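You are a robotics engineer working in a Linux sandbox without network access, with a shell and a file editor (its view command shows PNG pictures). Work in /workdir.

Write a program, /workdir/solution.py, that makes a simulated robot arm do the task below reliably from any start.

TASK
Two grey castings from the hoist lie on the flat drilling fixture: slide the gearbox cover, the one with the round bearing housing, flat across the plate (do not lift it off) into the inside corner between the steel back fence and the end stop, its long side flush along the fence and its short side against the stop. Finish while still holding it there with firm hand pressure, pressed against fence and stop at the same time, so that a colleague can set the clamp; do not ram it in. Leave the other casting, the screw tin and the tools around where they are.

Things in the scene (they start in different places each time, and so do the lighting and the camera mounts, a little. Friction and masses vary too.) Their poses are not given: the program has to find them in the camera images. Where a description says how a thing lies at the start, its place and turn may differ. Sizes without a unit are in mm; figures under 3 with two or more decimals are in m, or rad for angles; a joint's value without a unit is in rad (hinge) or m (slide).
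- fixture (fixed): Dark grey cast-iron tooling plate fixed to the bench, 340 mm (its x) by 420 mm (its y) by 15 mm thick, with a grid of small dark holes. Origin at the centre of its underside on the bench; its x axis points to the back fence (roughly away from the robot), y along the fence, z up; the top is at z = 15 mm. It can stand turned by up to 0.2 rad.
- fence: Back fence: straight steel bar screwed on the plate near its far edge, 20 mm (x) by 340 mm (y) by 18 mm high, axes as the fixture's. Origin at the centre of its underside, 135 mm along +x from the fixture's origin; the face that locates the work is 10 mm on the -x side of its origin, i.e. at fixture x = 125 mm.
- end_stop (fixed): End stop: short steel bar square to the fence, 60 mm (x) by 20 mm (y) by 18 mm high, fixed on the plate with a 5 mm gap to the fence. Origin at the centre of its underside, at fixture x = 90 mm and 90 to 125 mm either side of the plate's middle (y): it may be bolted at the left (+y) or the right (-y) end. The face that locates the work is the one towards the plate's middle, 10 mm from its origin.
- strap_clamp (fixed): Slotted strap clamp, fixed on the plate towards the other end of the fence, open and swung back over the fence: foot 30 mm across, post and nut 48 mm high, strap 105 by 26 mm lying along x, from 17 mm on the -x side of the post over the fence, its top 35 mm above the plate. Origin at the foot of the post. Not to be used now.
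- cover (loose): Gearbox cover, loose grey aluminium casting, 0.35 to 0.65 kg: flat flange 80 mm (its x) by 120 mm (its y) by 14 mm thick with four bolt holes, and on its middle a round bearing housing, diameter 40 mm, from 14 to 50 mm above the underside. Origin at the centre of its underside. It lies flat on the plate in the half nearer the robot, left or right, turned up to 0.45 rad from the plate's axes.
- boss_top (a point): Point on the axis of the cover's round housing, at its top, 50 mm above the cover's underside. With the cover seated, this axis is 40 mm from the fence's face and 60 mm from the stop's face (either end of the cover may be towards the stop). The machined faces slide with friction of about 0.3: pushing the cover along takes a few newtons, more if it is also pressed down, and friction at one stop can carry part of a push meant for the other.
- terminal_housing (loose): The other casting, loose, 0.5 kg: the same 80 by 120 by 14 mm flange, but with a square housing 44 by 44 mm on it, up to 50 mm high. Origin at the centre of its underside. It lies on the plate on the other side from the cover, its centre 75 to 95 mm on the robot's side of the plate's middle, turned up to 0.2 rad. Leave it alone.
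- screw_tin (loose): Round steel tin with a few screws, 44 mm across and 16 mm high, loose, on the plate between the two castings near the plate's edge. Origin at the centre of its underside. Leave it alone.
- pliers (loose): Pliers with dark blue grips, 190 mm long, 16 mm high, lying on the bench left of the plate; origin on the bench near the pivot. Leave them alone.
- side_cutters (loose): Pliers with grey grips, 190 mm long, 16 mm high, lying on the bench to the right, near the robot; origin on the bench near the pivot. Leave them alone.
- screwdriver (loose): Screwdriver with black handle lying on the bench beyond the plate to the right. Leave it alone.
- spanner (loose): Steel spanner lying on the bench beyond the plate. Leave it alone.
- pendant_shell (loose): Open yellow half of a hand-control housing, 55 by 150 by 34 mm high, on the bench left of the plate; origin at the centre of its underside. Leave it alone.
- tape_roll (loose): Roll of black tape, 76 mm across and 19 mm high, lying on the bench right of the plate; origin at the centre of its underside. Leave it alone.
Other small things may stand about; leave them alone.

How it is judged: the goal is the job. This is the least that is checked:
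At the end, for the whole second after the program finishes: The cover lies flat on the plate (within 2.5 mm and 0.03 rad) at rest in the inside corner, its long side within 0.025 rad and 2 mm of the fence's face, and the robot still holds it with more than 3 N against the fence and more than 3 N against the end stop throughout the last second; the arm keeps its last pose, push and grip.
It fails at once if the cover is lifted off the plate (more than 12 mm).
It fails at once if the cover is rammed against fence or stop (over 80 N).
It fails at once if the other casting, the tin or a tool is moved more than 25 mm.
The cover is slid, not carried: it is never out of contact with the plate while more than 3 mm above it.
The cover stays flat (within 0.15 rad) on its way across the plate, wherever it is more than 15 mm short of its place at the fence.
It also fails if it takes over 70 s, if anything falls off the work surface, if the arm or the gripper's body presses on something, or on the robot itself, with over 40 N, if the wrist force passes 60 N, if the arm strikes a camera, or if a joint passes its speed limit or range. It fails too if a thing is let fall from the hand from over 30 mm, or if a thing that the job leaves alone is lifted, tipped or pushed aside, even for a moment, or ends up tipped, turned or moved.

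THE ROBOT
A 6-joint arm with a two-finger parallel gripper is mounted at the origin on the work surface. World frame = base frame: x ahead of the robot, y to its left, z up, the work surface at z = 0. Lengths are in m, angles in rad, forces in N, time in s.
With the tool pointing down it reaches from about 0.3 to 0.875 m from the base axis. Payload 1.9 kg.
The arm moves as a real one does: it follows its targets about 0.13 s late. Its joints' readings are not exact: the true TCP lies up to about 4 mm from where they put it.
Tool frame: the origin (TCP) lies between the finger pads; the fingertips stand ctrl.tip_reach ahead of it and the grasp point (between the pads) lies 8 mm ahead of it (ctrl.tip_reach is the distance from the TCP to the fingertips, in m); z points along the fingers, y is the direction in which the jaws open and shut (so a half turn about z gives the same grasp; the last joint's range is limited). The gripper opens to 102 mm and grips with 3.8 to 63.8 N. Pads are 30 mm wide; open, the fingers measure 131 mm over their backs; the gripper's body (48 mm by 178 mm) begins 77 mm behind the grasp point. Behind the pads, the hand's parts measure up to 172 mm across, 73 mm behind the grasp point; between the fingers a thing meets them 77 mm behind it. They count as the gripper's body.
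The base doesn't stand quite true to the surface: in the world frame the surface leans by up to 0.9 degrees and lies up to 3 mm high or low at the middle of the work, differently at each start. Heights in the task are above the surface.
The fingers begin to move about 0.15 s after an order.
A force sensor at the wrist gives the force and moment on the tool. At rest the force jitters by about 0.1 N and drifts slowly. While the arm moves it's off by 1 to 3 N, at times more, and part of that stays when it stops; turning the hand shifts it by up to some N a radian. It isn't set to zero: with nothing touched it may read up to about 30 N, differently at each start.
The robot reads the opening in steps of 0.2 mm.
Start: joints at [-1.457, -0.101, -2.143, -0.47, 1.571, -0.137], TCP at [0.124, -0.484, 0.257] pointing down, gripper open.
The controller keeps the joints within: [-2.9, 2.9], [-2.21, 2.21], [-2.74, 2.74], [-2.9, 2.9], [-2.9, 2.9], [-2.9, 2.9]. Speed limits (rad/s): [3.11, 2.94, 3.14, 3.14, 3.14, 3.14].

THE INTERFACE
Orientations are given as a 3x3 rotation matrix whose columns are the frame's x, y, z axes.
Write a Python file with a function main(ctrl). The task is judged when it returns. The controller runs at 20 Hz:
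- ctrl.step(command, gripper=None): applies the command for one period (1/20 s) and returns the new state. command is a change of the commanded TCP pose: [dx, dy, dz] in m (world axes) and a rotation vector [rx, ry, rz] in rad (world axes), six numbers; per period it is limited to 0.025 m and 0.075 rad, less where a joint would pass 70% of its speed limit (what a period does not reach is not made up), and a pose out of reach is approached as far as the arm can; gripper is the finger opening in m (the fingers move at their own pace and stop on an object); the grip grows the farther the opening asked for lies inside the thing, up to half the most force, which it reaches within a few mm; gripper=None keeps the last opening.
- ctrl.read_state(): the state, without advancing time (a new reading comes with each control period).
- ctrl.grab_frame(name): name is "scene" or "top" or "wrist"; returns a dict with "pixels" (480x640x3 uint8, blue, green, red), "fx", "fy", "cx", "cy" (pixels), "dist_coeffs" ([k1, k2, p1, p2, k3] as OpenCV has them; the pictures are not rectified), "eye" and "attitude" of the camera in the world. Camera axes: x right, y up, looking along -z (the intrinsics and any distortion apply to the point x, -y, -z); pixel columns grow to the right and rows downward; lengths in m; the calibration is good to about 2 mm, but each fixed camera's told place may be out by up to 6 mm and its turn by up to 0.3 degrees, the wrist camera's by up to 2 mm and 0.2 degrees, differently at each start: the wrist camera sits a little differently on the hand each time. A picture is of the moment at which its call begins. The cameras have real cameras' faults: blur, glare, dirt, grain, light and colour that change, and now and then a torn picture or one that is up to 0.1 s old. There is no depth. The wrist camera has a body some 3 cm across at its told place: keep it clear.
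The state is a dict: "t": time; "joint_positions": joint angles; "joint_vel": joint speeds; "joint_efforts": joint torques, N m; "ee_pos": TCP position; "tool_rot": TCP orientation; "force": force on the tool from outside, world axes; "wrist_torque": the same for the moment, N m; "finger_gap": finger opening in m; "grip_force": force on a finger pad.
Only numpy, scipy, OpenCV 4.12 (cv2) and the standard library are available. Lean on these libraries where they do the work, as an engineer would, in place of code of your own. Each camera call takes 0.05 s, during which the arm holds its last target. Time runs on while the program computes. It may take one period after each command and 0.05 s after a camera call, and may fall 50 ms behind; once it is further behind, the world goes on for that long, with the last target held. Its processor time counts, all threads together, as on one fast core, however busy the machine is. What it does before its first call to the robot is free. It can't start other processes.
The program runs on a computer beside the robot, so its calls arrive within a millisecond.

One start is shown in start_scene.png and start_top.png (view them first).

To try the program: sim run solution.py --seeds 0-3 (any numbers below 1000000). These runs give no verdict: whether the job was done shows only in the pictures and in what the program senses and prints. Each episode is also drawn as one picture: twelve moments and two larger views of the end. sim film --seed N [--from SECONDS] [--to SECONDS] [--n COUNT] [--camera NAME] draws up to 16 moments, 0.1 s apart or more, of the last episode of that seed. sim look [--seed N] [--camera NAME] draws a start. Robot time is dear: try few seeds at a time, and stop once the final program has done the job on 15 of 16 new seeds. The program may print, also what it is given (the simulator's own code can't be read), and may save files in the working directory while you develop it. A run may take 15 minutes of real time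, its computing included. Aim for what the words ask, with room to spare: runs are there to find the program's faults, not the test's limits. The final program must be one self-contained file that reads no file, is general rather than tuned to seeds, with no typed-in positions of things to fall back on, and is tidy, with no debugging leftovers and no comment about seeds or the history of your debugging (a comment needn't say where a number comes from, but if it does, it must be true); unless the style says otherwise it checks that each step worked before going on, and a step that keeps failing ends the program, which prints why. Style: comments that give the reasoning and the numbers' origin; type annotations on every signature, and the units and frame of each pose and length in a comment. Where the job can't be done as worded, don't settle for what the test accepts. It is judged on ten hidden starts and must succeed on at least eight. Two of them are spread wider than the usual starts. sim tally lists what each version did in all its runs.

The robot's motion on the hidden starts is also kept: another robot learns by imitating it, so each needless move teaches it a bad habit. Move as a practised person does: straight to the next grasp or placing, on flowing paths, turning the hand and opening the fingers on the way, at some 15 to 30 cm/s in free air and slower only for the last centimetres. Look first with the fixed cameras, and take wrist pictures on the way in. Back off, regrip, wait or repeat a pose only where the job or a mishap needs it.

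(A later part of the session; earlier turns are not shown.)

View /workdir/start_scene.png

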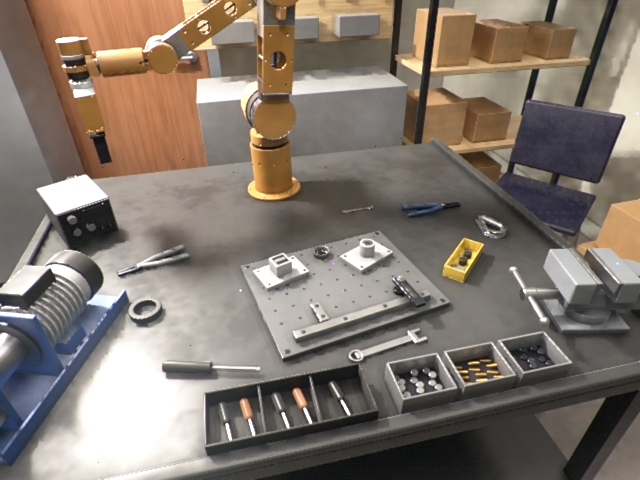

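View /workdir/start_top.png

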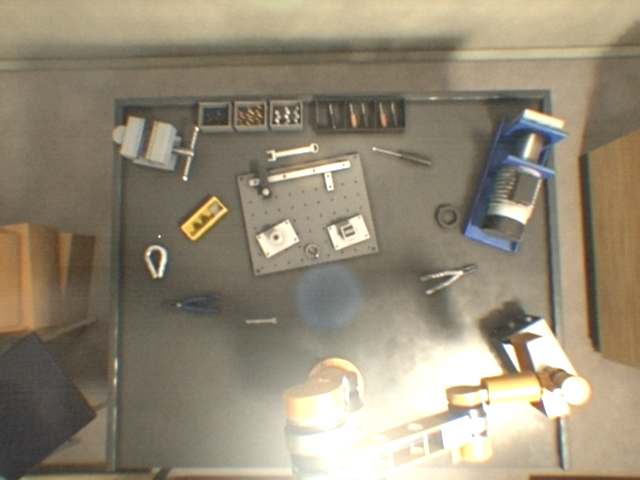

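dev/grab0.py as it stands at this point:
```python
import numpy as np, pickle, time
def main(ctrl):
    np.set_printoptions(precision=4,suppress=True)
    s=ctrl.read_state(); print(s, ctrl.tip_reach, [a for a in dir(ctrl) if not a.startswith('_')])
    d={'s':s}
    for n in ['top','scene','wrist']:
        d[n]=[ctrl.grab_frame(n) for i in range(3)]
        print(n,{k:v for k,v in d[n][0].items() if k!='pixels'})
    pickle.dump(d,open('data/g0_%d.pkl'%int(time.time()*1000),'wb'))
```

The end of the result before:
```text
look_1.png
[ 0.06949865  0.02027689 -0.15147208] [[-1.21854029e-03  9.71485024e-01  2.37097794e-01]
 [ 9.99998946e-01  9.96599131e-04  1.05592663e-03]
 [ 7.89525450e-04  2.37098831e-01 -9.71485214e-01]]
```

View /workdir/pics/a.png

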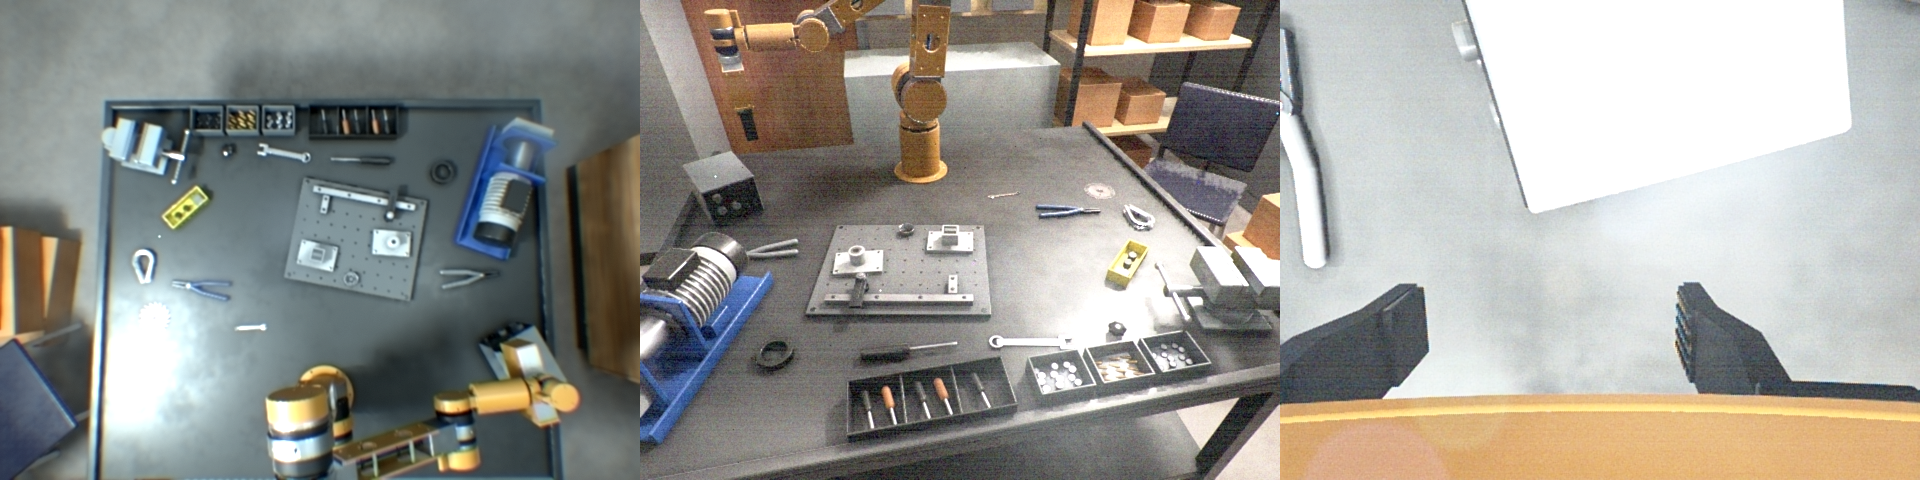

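```bash
cd /workdir; rm data/*; cat > dev/grab0.py <<'E'
import pickle, time, zlib
def main(ctrl):
    d={n:[ctrl.grab_frame(n) for i in range(2)] for n in ['top','scene']}
    k=zlib.crc32(d['top'][0]['eye'].tobytes())
    pickle.dump(d,open('data/tmp_%d.pkl'%k,'wb')); print('KEY',k)
E
cat > dev/rename.py <<'E'
import sys,re,os
pre=sys.argv[1]
for l in sys.stdin:
    m=re.match(r'seed (\d+)',l)
    if m: s=int(m[1])
    m=re.search(r'KEY (\d+)',l)
    if m: os.rename('data/tmp_%s.pkl'%m[1],'data/%s_%d.pkl'%(pre,s))
    else: print(l,end='')
E
time sim run dev/grab0.py --seeds 0-19 | python3 dev/rename.py f | tail -4
cat > dev/v0.py <<'E'
import pickle,cv2,numpy as np
def proj(f,P):
    c=(P-f['eye'])@f['attitude']*[1,-1,-1]
    K=np.array([[f['fx'],0,f['cx']],[0,f['fy'],f['cy']],[0,0,1]])
    return cv2.projectPoints(c.reshape(-1,3),np.zeros(3),np.zeros(3),K,f['dist_coeffs'])[0].reshape(P.shape[:-1]+(2,)).astype('f4')
X,Y=np.meshgrid(np.arange(.85,.29,-.0016),np.arange(.32,-.32,-.0016),indexing='ij')
for n in ['top','scene']:
    T=[]
    for s in range(20):
        f=pickle.load(open(f'data/f_{s}.pkl','rb'))[n][0]
        T.append(cv2.remap(f['pixels'],proj(f,np.dstack([X,Y,X*0+.029])),None,cv2.INTER_CUBIC))
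    cv2.imwrite(f'pics/{n}.png',np.vstack([np.hstack(T[i:i+5]) for i in range(0,20,5)]))
E
python3 dev/v0.py
```

View /workdir/pics/top.png

View /workdir/pics/scene.png

```text
seed 19: ran (1.5 s)
  peaks (forces smoothed over 0.04 s; joint_speed as a share of its limit): {'wrist_N': 0.02, 'joint_speed': 0.0}
  printed:
20 run

real	0m43.264s
user	0m0.066s
sys	0m0.012s
```

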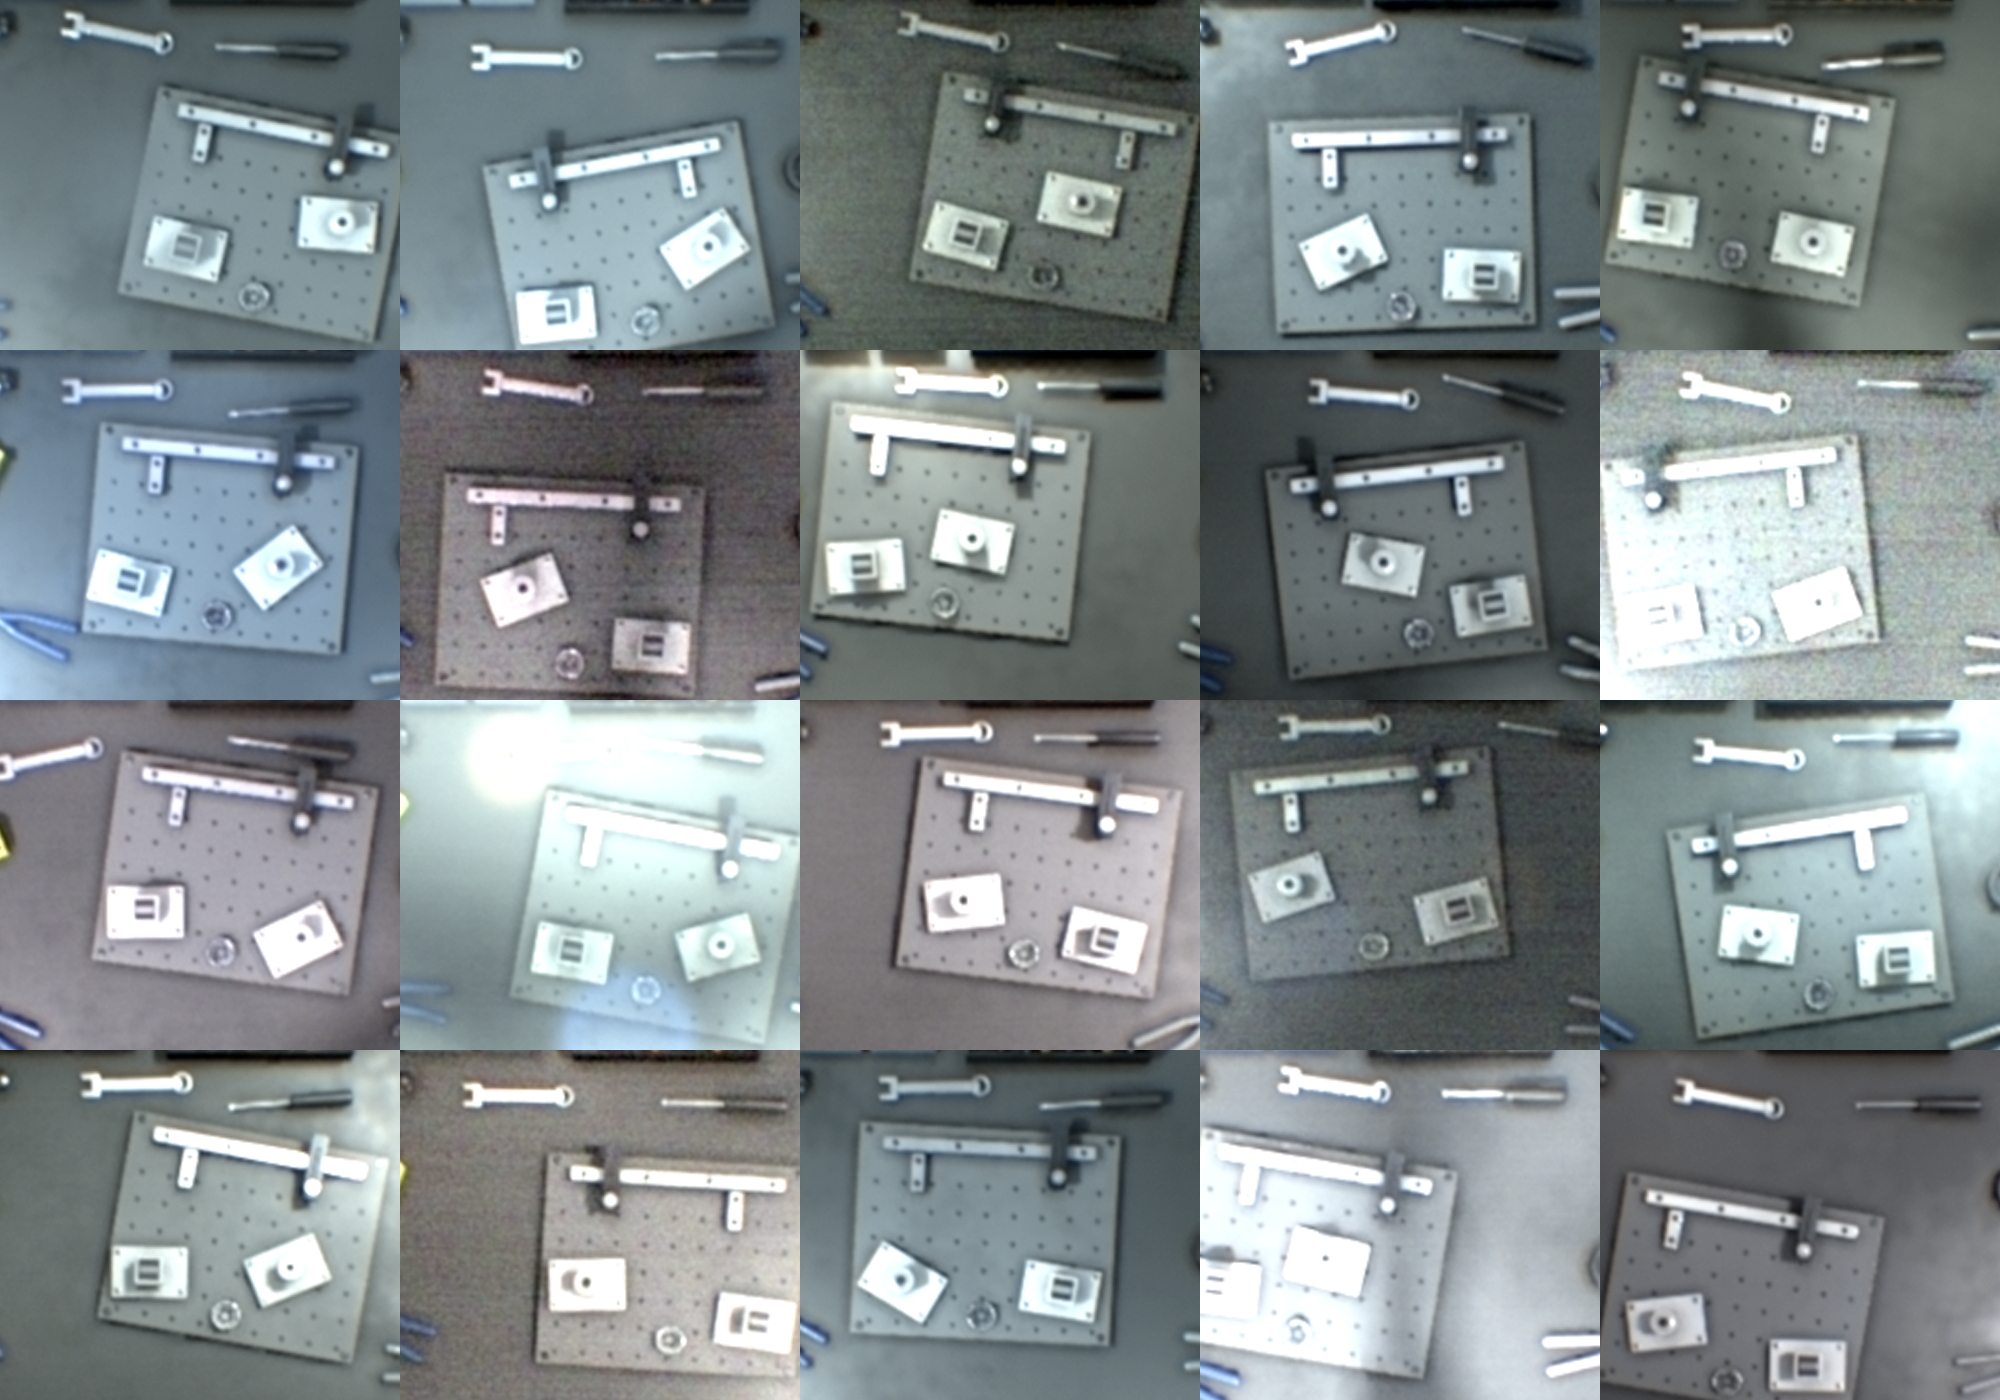

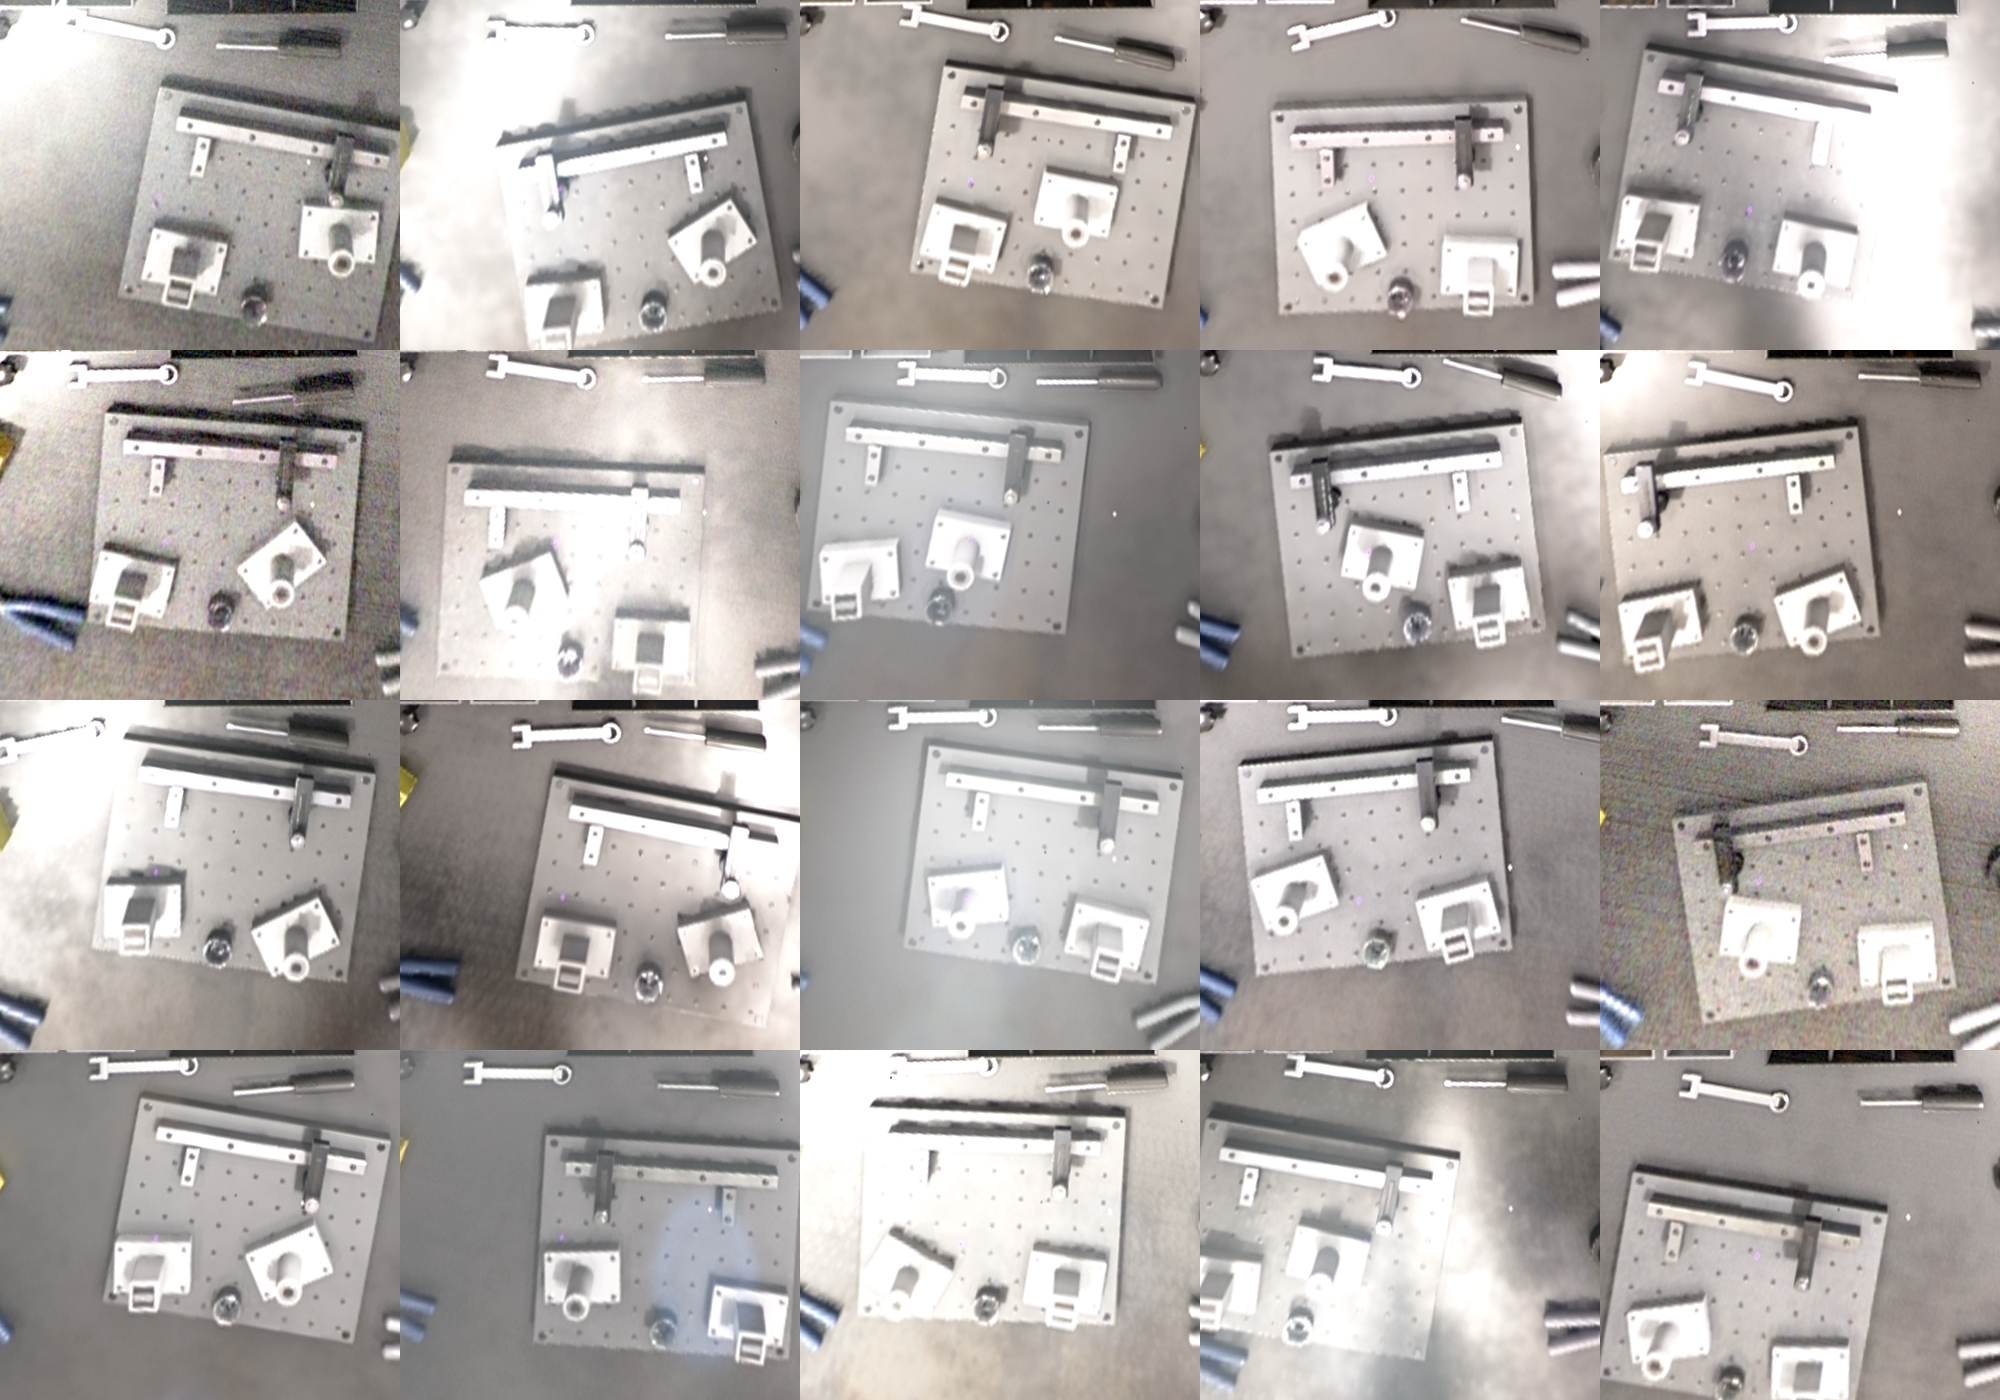

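```bash
cd /workdir; cat > dev/coarse.py <<'E'
import cv2, numpy as np
from scipy.spatial.transform import Rotation
def pose(x=0,y=0,z=0,yaw=0):
    T=np.eye(4); c,s=np.cos(yaw),np.sin(yaw); T[:2,:2]=[[c,-s],[s,c]]; T[:3,3]=x,y,z; return T
def apply(T,p): return p@T[:3,:3].T+T[:3,3]
class Picture:
    def __init__(s,f):
        s.f=f; s.grey=f['pixels'].astype('f4').mean(2)
    def project(s,P):
        f=s.f; c=(P-f['eye'])@f['attitude']
        x,y=-c[...,0]/c[...,2],c[...,1]/c[...,2]
        k1,k2,p1,p2,k3=f['dist_coeffs']; r=x*x+y*y; g=1+r*(k1+r*(k2+r*k3))
        return np.stack([f['fx']*(x*g+2*p1*x*y+p2*(r+2*x*x))+f['cx'],f['fy']*(y*g+p1*(r+2*y*y)+2*p2*x*y)+f['cy']],-1).astype('f4')
    def plan(s,T,nx,ny,res):
        X,Y=np.meshgrid(np.arange(-nx,nx+1)*res,np.arange(-ny,ny+1)*res,indexing='ij')
        return cv2.remap(s.grey,s.project(apply(T,np.dstack([X,Y,0*X]))),None,cv2.INTER_LINEAR,borderMode=cv2.BORDER_REPLICATE)
def rect(sx,sy,x=0,y=0):
    o=[]
    for s in(-1,1):
        o+=[(x+s*sx/2,y+t,-s,0) for t in np.arange(-sy/2+.001,sy/2,.002)]
        o+=[(x+t,y+s*sy/2,0,-s) for t in np.arange(-sx/2+.001,sx/2,.002)]
    return np.array(o)
def search(pic,out,T,reach,yaws,res=.003):
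    best=(-9,None)
    h=np.ceil(np.max([np.abs(out[:,:2]@pose(yaw=a)[:2,:2].T).max(0) for a in yaws],0)/res).astype(int)+1
    n=np.ceil(np.array(reach)/res).astype(int)
    v=cv2.GaussianBlur(pic.plan(T,*(h+n),res),(0,0),.7)
    g=np.dstack(np.gradient(v)); m=np.linalg.norm(g,axis=2,keepdims=True)
    g/=np.hypot(m,3*np.median(m)+1)
    for a in yaws:
        R=pose(yaw=a)[:2,:2]; k=np.zeros((*(2*h+1),2),'f4')
        ij=np.rint(out[:,:2]@R.T/res).astype(int)+h
        np.add.at(k,tuple(ij.T),out[:,2:]@R.T/len(out))
        _,sc,_,(j,i)=cv2.minMaxLoc(cv2.matchTemplate(g,k,cv2.TM_CCORR))
        if sc>best[0]: best=(sc,T@pose((i-n[0])*res,(j-n[1])*res,0,a))
    return best
def coarse(p):
    sf,F=search(p,rect(.02,.34),pose(.65,0,.033),(.25,.3),np.arange(-.3,.301,.015))
    P=F@pose(-.135,0,-.018)
    st=[search(p,rect(.06,.02),P@pose(.09,s*.1075,.018),(.003,.03),[0]) for s in(1,-1)]
    ca=[search(p,rect(.08,.12),P@pose(-.06,s*.1,.014),(.09,.09),np.arange(-.6,.61,.04)) for s in(1,-1)]
    return sf,P,st,ca
E
cat > dev/t0.py <<'E'
import pickle,time
from coarse import *
np.set_printoptions(precision=3,suppress=True)
for s in range(20):
    d=pickle.load(open(f'data/f_{s}.pkl','rb')); t=time.process_time()
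    sf,P,st,ca=coarse(Picture(d['top'][0])); t=time.process_time()-t
    q=lambda T:np.array([T[0,3],T[1,3],np.arctan2(T[1,0],T[0,0])])
    print(s,'%.2f %.2f'%(t,sf),q(P),*['%.2f %.3f'%(a,q(np.linalg.inv(P)@b)[1]) for a,b in st],*['%.2f %s'%(a,q(np.linalg.inv(P)@b)) for a,b in ca])
E
python3 dev/t0.py
cat dev/coarse.py > dev/grab1.py; cat >> dev/grab1.py <<'E'
import pickle,zlib
def main(ctrl):
    f=ctrl.grab_frame('top'); sf,P,st,ca=coarse(Picture(f))
    C=max([c[1] for c in ca],key=lambda T:(np.linalg.inv(P)@T)[0,3])
    s=ctrl.read_state(); print(s['t']); p=s['ee_pos'].copy(); R=s['tool_rot']
    log=[];W=[]
    def go(q,Rq,n,every=0):
        nonlocal p,R
        rv=Rotation.from_matrix(Rq@R.T).as_rotvec(); u=np.linspace(0,1,n+1); u=np.diff(3*u**2-2*u**3); d=q-p
        for i,k in enumerate(u):
            s=ctrl.step(np.r_[d*k,rv*k]); p=p+d*k; log.append((p,s))
            if every and i%every==0: W.append((ctrl.read_state(),ctrl.grab_frame('wrist')))
        R=Rq
    Rq=C[:3,:3]@np.diag([1,-1,-1])
    go(C[:3,3]+[0,0,.17],Rq,55); go(p,Rq,5); go(C[:3,3]+[0,0,.06],Rq,16,4); go(p,Rq,7,6)
    k=zlib.crc32(f['eye'].tobytes()); pickle.dump(dict(top=f,W=W,log=log,P=P,C=C),open('data/tmp_%d.pkl'%k,'wb')); print('KEY',k)
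E
sim run dev/grab1.py --seeds 0-2 | python3 dev/rename.py w
python3 -c "
import pickle,cv2,numpy as np
cv2.imwrite('pics/a.png',np.vstack([np.hstack([pickle.load(open(f'data/w_{s}.pkl','rb'))['W'][i][1]['pixels'] for i in (0,3,5)]) for s in range(3)]))"
```

View /workdir/pics/a.png

```text
0 0.33 0.91 [ 0.509 -0.106 -0.195] 0.68 0.123 0.22 -0.096 0.94 [-0.081  0.118 -0.04 ] 0.96 [ 0.006 -0.115  0.12 ]
1 0.27 0.91 [ 0.457 -0.048  0.18 ] 0.20 0.114 0.74 -0.107 0.95 [-0.087  0.136 -0.08 ] 0.95 [-0.024 -0.115  0.4  ]
2 0.25 0.83 [ 0.538 -0.089 -0.165] 0.18 0.119 0.57 -0.096 0.93 [-0.087  0.133 -0.12 ] 0.93 [-0.006 -0.04  -0.04 ]
3 0.24 0.89 [ 0.497 -0.001  0.03 ] 0.56 0.110 0.23 -0.111 0.96 [-0.045  0.094  0.4  ] 0.92 [-0.09  -0.127 -0.08 ]
4 0.24 0.90 [ 0.565  0.082 -0.165] 0.16 0.113 0.71 -0.101 0.95 [-0.087  0.133  0.04 ] 0.96 [-0.087 -0.118 -0.04 ]
5 0.23 0.89 [ 0.552 -0.033 -0.09 ] 0.57 0.113 0.15 -0.092 0.94 [-0.087  0.139 -0.16 ] 0.76 [-0.042 -0.094  0.6  ]
6 0.23 0.88 [ 0.476  0.048 -0.045] 0.69 0.119 0.16 -0.108 0.94 [-0.015  0.073  0.4  ] 0.90 [-0.093 -0.133 -0.04 ]
7 0.27 0.79 [ 0.579  0.082 -0.12 ] 0.59 0.122 0.18 -0.102 0.92 [-0.09   0.124  0.2  ] 0.96 [-0.03 -0.04 -0.08]
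8 0.27 0.91 [ 0.516 -0.01   0.12 ] 0.19 0.113 0.75 -0.102 0.96 [-0.006  0.037 -0.32 ] 0.91 [-0.09  -0.124  0.04 ]
9 0.28 0.68 [ 0.734  0.269 -0.015] 0.04 0.126 0.14 -0.102 0.34 [-0.084  0.154  0.44 ] 0.37 [ 0.027 -0.13  -0.28 ]
10 0.23 0.91 [ 0.577 -0.055 -0.15 ] 0.69 0.107 0.14 -0.092 0.95 [-0.087  0.133  0.16 ] 0.97 [-0.093 -0.115  0.6  ]
11 0.23 0.72 [ 0.719  0.296 -0.015] -0.00 0.138 0.13 -0.099 0.43 [-0.027  0.079 -0.6  ] 0.32 [ 0.003 -0.145 -0.44 ]
12 0.23 0.87 [ 0.57  -0.063 -0.135] 0.64 0.111 0.21 -0.096 0.96 [-0.06   0.112  0.24 ] 0.93 [-0.09  -0.118 -0.12 ]
13 0.24 0.86 [0.594 0.051 0.09 ] 0.68 0.116 0.22 -0.104 0.93 [-0.03   0.127  0.24 ] 0.92 [-0.093 -0.133  0.16 ]
14 0.28 0.79 [ 0.508 -0.014  0.15 ] 0.23 0.114 0.53 -0.102 0.96 [-0.021  0.085 -0.28 ] 0.93 [-0.09  -0.127 -0.08 ]
15 0.26 0.81 [ 0.553 -0.072 -0.18 ] 0.66 0.111 0.20 -0.092 0.95 [-0.084  0.139  0.16 ] 0.95 [-0.042 -0.076  0.56 ]
16 0.29 0.87 [ 0.509 -0.115 -0.06 ] 0.19 0.107 0.66 -0.096 0.94 [-0.042  0.133  0.08 ] 0.88 [-0.087 -0.139 -0.08 ]
17 0.23 0.83 [ 0.557  0.026 -0.06 ] 0.57 0.111 0.14 -0.114 0.96 [-0.084  0.127 -0.48 ] 0.96 [-0.084 -0.127 -0.12 ]
18 0.23 0.82 [0.728 0.273 0.   ] 0.15 0.081 0.14 -0.104 0.40 [-0.099  0.136 -0.36 ] 0.43 [-0.051 -0.01  -0.16 ]
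19 0.23 0.90 [ 0.454  0.099 -0.18 ] 0.70 0.120 0.23 -0.089 0.96 [-0.06   0.106  0.28 ] 0.96 [-0.087 -0.13   0.16 ]
seed 0: ran (6.01 s, 0.21 s of it while the program computed)
  peaks (forces smoothed over 0.04 s; joint_speed as a share of its limit): {'wrist_N': 1.15, 'joint_speed': 0.2}
  printed:
    0.2583
seed 1: ran (6.0 s, 0.2 s of it while the program computed)
  peaks (forces smoothed over 0.04 s; joint_speed as a share of its limit): {'wrist_N': 1.2, 'joint_speed': 0.23}
  printed:
    0.25
seed 2: ran (5.99 s, 0.19 s of it while the program computed)
  peaks (forces smoothed over 0.04 s; joint_speed as a share of its limit): {'wrist_N': 1.13, 'joint_speed': 0.21}
  printed:
    0.2417
seed 0 drawn, picture: /workdir/pics/film_24_0.png
seed 1 drawn, picture: /workdir/pics/film_24_1.png
seed 2 drawn, picture: /workdir/pics/film_24_2.png
3 run
```

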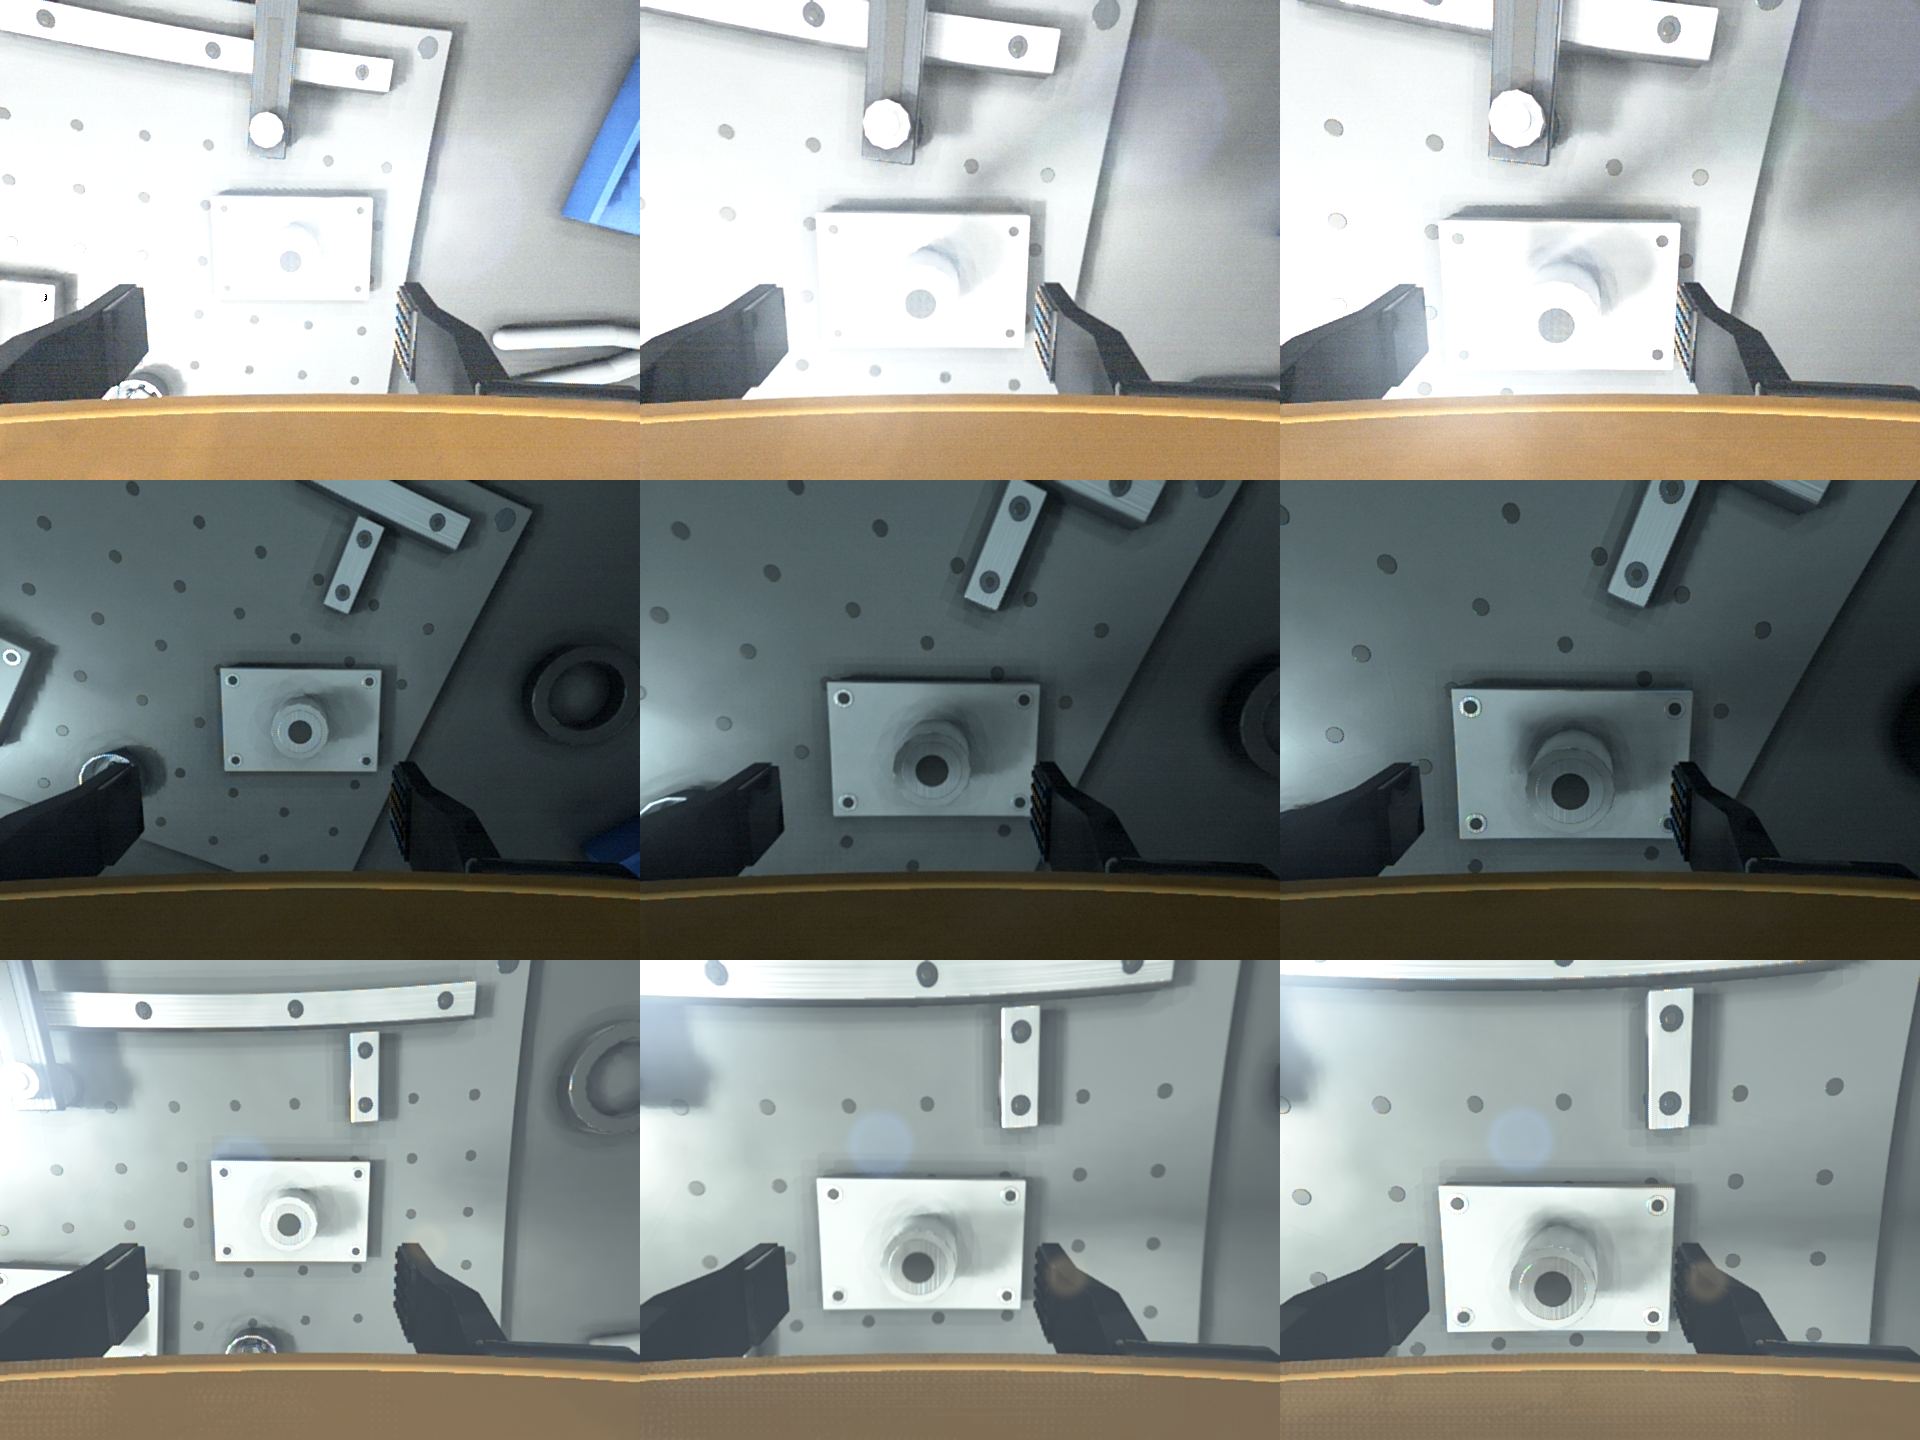

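```bash
cd /workdir; cat > dev/t1.py <<'E'
import pickle,time
from coarse import *
np.set_printoptions(precision=1,suppress=True,linewidth=200)
T=[]
for s in (0,1,2):
    d=pickle.load(open(f'data/w_{s}.pkl','rb')); p=Picture(d['W'][0][1]); row=[]
    for F in (d['P'],d['P']@pose(z=.018),d['C']):
        v=p.plan(F,300,320,.0007)[::-1,::-1]; v=cv2.cvtColor(cv2.normalize(v,None,0,255,32).astype('u1'),8)
        for k in range(-4,5):
            a=int(round(k*.05/.0007)); cv2.line(v,(320+a,0),(320+a,600),(0,0,255)); cv2.line(v,(0,300+a),(640,300+a),(0,0,255))
        row.append(v)
    T.append(np.hstack(row))
    print([ (st['tool_rot'].T@(w['eye']-st['ee_pos'])*1000) for st,w in d['W']])
cv2.imwrite('pics/a.png',np.vstack(T))
for p,s in d['log'][::3]: print(round(s['t'],2),p*1e3,(s['ee_pos']-p)*1e3,s['force'],s['wrist_torque']*100)
E
python3 dev/t1.py
```

View /workdir/pics/a.png

```text
[array([  69.5,   20.3, -151.5]), array([  69.5,   20.3, -151.5]), array([  69.5,   20.3, -151.4]), array([  69.5,   20.3, -151.5]), array([  69.5,   20.3, -151.5]), array([  69.5,   20.3, -151.5])]
[array([  69.5,   20.3, -151.5]), array([  69.5,   20.3, -151.5]), array([  69.5,   20.3, -151.5]), array([  69.5,   20.3, -151.5]), array([  69.5,   20.3, -151.5]), array([  69.5,   20.3, -151.5])]
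[array([  69.5,   20.3, -151.5]), array([  69.5,   20.3, -151.5]), array([  69.5,   20.3, -151.5]), array([  69.5,   20.3, -151.5]), array([  69.5,   20.3, -151.5]), array([  69.5,   20.3, -151.5])]
0.29 [ 124.4 -483.6  256.8] [-0.4 -0.3  0.1] [ -0.5  -5.7 -22.7] [ 10.2 -35.1   9.1]
0.44 [ 130.1 -478.5  256. ] [-5.1 -4.5  1. ] [ -0.8  -6.7 -23.2] [  7.4 -32.3   8.7]
0.59 [ 141.9 -468.   254.3] [-9.7 -8.6  1.6] [ -0.8  -6.1 -22.5] [  8.8 -31.8   8.7]
0.74 [ 159.  -452.8  251.8] [-13.4 -12.2   2.4] [ -1.   -6.3 -23.1] [ 11.1 -32.6   8.7]
0.89 [ 180.7 -433.6  248.7] [-16.6 -15.3   3.1] [  0.1  -7.2 -21.9] [ 12.7 -32.3   8.8]
1.04 [ 206.2 -410.9  245. ] [-19.5 -18.    3.7] [ -1.3  -6.2 -22. ] [ 15.2 -32.2   8. ]
1.19 [ 234.6 -385.6  240.9] [-21.9 -20.1   4.2] [ -2.   -7.2 -22.1] [ 18.  -31.3   8. ]
1.34 [ 265.3 -358.4  236.5] [-23.6 -21.7   4.6] [ -0.6  -6.8 -24.4] [ 19.9 -30.6   7.6]
1.49 [ 297.4 -329.8  231.9] [-24.7 -22.7   4.8] [  0.6  -6.4 -23.9] [ 22.7 -29.8   7.2]
1.64 [ 330.2 -300.7  227.2] [-25.2 -23.2   5.6] [  0.1  -6.  -23.4] [ 26.3 -28.    6.8]
1.79 [ 362.8 -271.7  222.5] [-25.4 -22.7   5.2] [ -0.9  -5.9 -23.6] [ 28.8 -26.    6.3]
1.94 [ 394.5 -243.6  217.9] [-25.  -21.6   4.5] [ -2.5  -5.6 -23.3] [ 31.2 -23.9   5.2]
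2.09 [ 424.5 -216.9  213.5] [-23.7 -20.3   4.2] [  0.2  -5.5 -23.1] [ 33.3 -22.    4.3]
2.24 [ 452.1 -192.4  209.6] [-21.9 -18.4   3.8] [ -1.2  -5.3 -22.6] [ 34.4 -20.1   3.4]
2.39 [ 476.4 -170.8  206.1] [-19.5 -16.    3.3] [ -1.7  -5.1 -22.8] [ 37.1 -18.8   3.3]
2.54 [ 496.6 -152.8  203.1] [-16.4 -13.    2.7] [ -0.4  -5.5 -22.2] [ 37.9 -16.4   2.6]
2.69 [ 512.1 -139.1  200.9] [-12.6  -9.5   2.1] [ -1.   -5.7 -23.4] [ 38.5 -14.8   2. ]
2.84 [ 521.9 -130.4  199.5] [-7.9 -6.4  1.5] [ -0.6  -5.4 -23.7] [ 39.9 -14.7   2.2]
2.99 [ 525.3 -127.3  199. ] [-2.9 -2.5  0.7] [  0.   -5.8 -22.8] [ 40.6 -13.5   2.2]
3.14 [ 525.3 -127.3  199. ] [-0.4 -0.7  0.6] [ -0.7  -5.9 -22.8] [ 38.9 -12.1   1.9]
3.29 [ 525.3 -127.3  197.8] [-0.2 -0.8  2.1] [ -0.6  -5.8 -22.9] [ 38.5 -10.4   2.5]
3.49 [ 525.3 -127.3  181.8] [ 1.4 -1.4 15.5] [ -0.9  -5.7 -21.6] [ 37.6 -11.1   1.5]
3.69 [ 525.3 -127.3  154.3] [ 0.2 -0.7 19. ] [ -1.   -6.1 -22.2] [38.9 -7.7  1.6]
3.89 [ 525.3 -127.3  123.8] [-0.1 -0.6 16.2] [ -0.9  -4.9 -23.6] [38.8 -7.9  1.2]
4.04 [ 525.3 -127.3   99.2] [ 0.8 -1.  19.9] [  1.2  -6.2 -22.9] [ 36.7 -12.1   2.6]
4.24 [ 525.3 -127.3   89. ] [-0.6 -0.4  5.4] [ -0.6  -5.8 -23. ] [ 37.1 -11.1   1.7]
4.44 [ 525.3 -127.3   89. ] [ 0.  -0.5  0.7] [ -0.2  -5.5 -22.6] [ 37.6 -11.4   2.2]
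4.59 [ 525.3 -127.3   89. ] [ 0.4 -0.5  1.2] [ -0.6  -5.5 -22.6] [ 37.5 -11.6   2.5]
```

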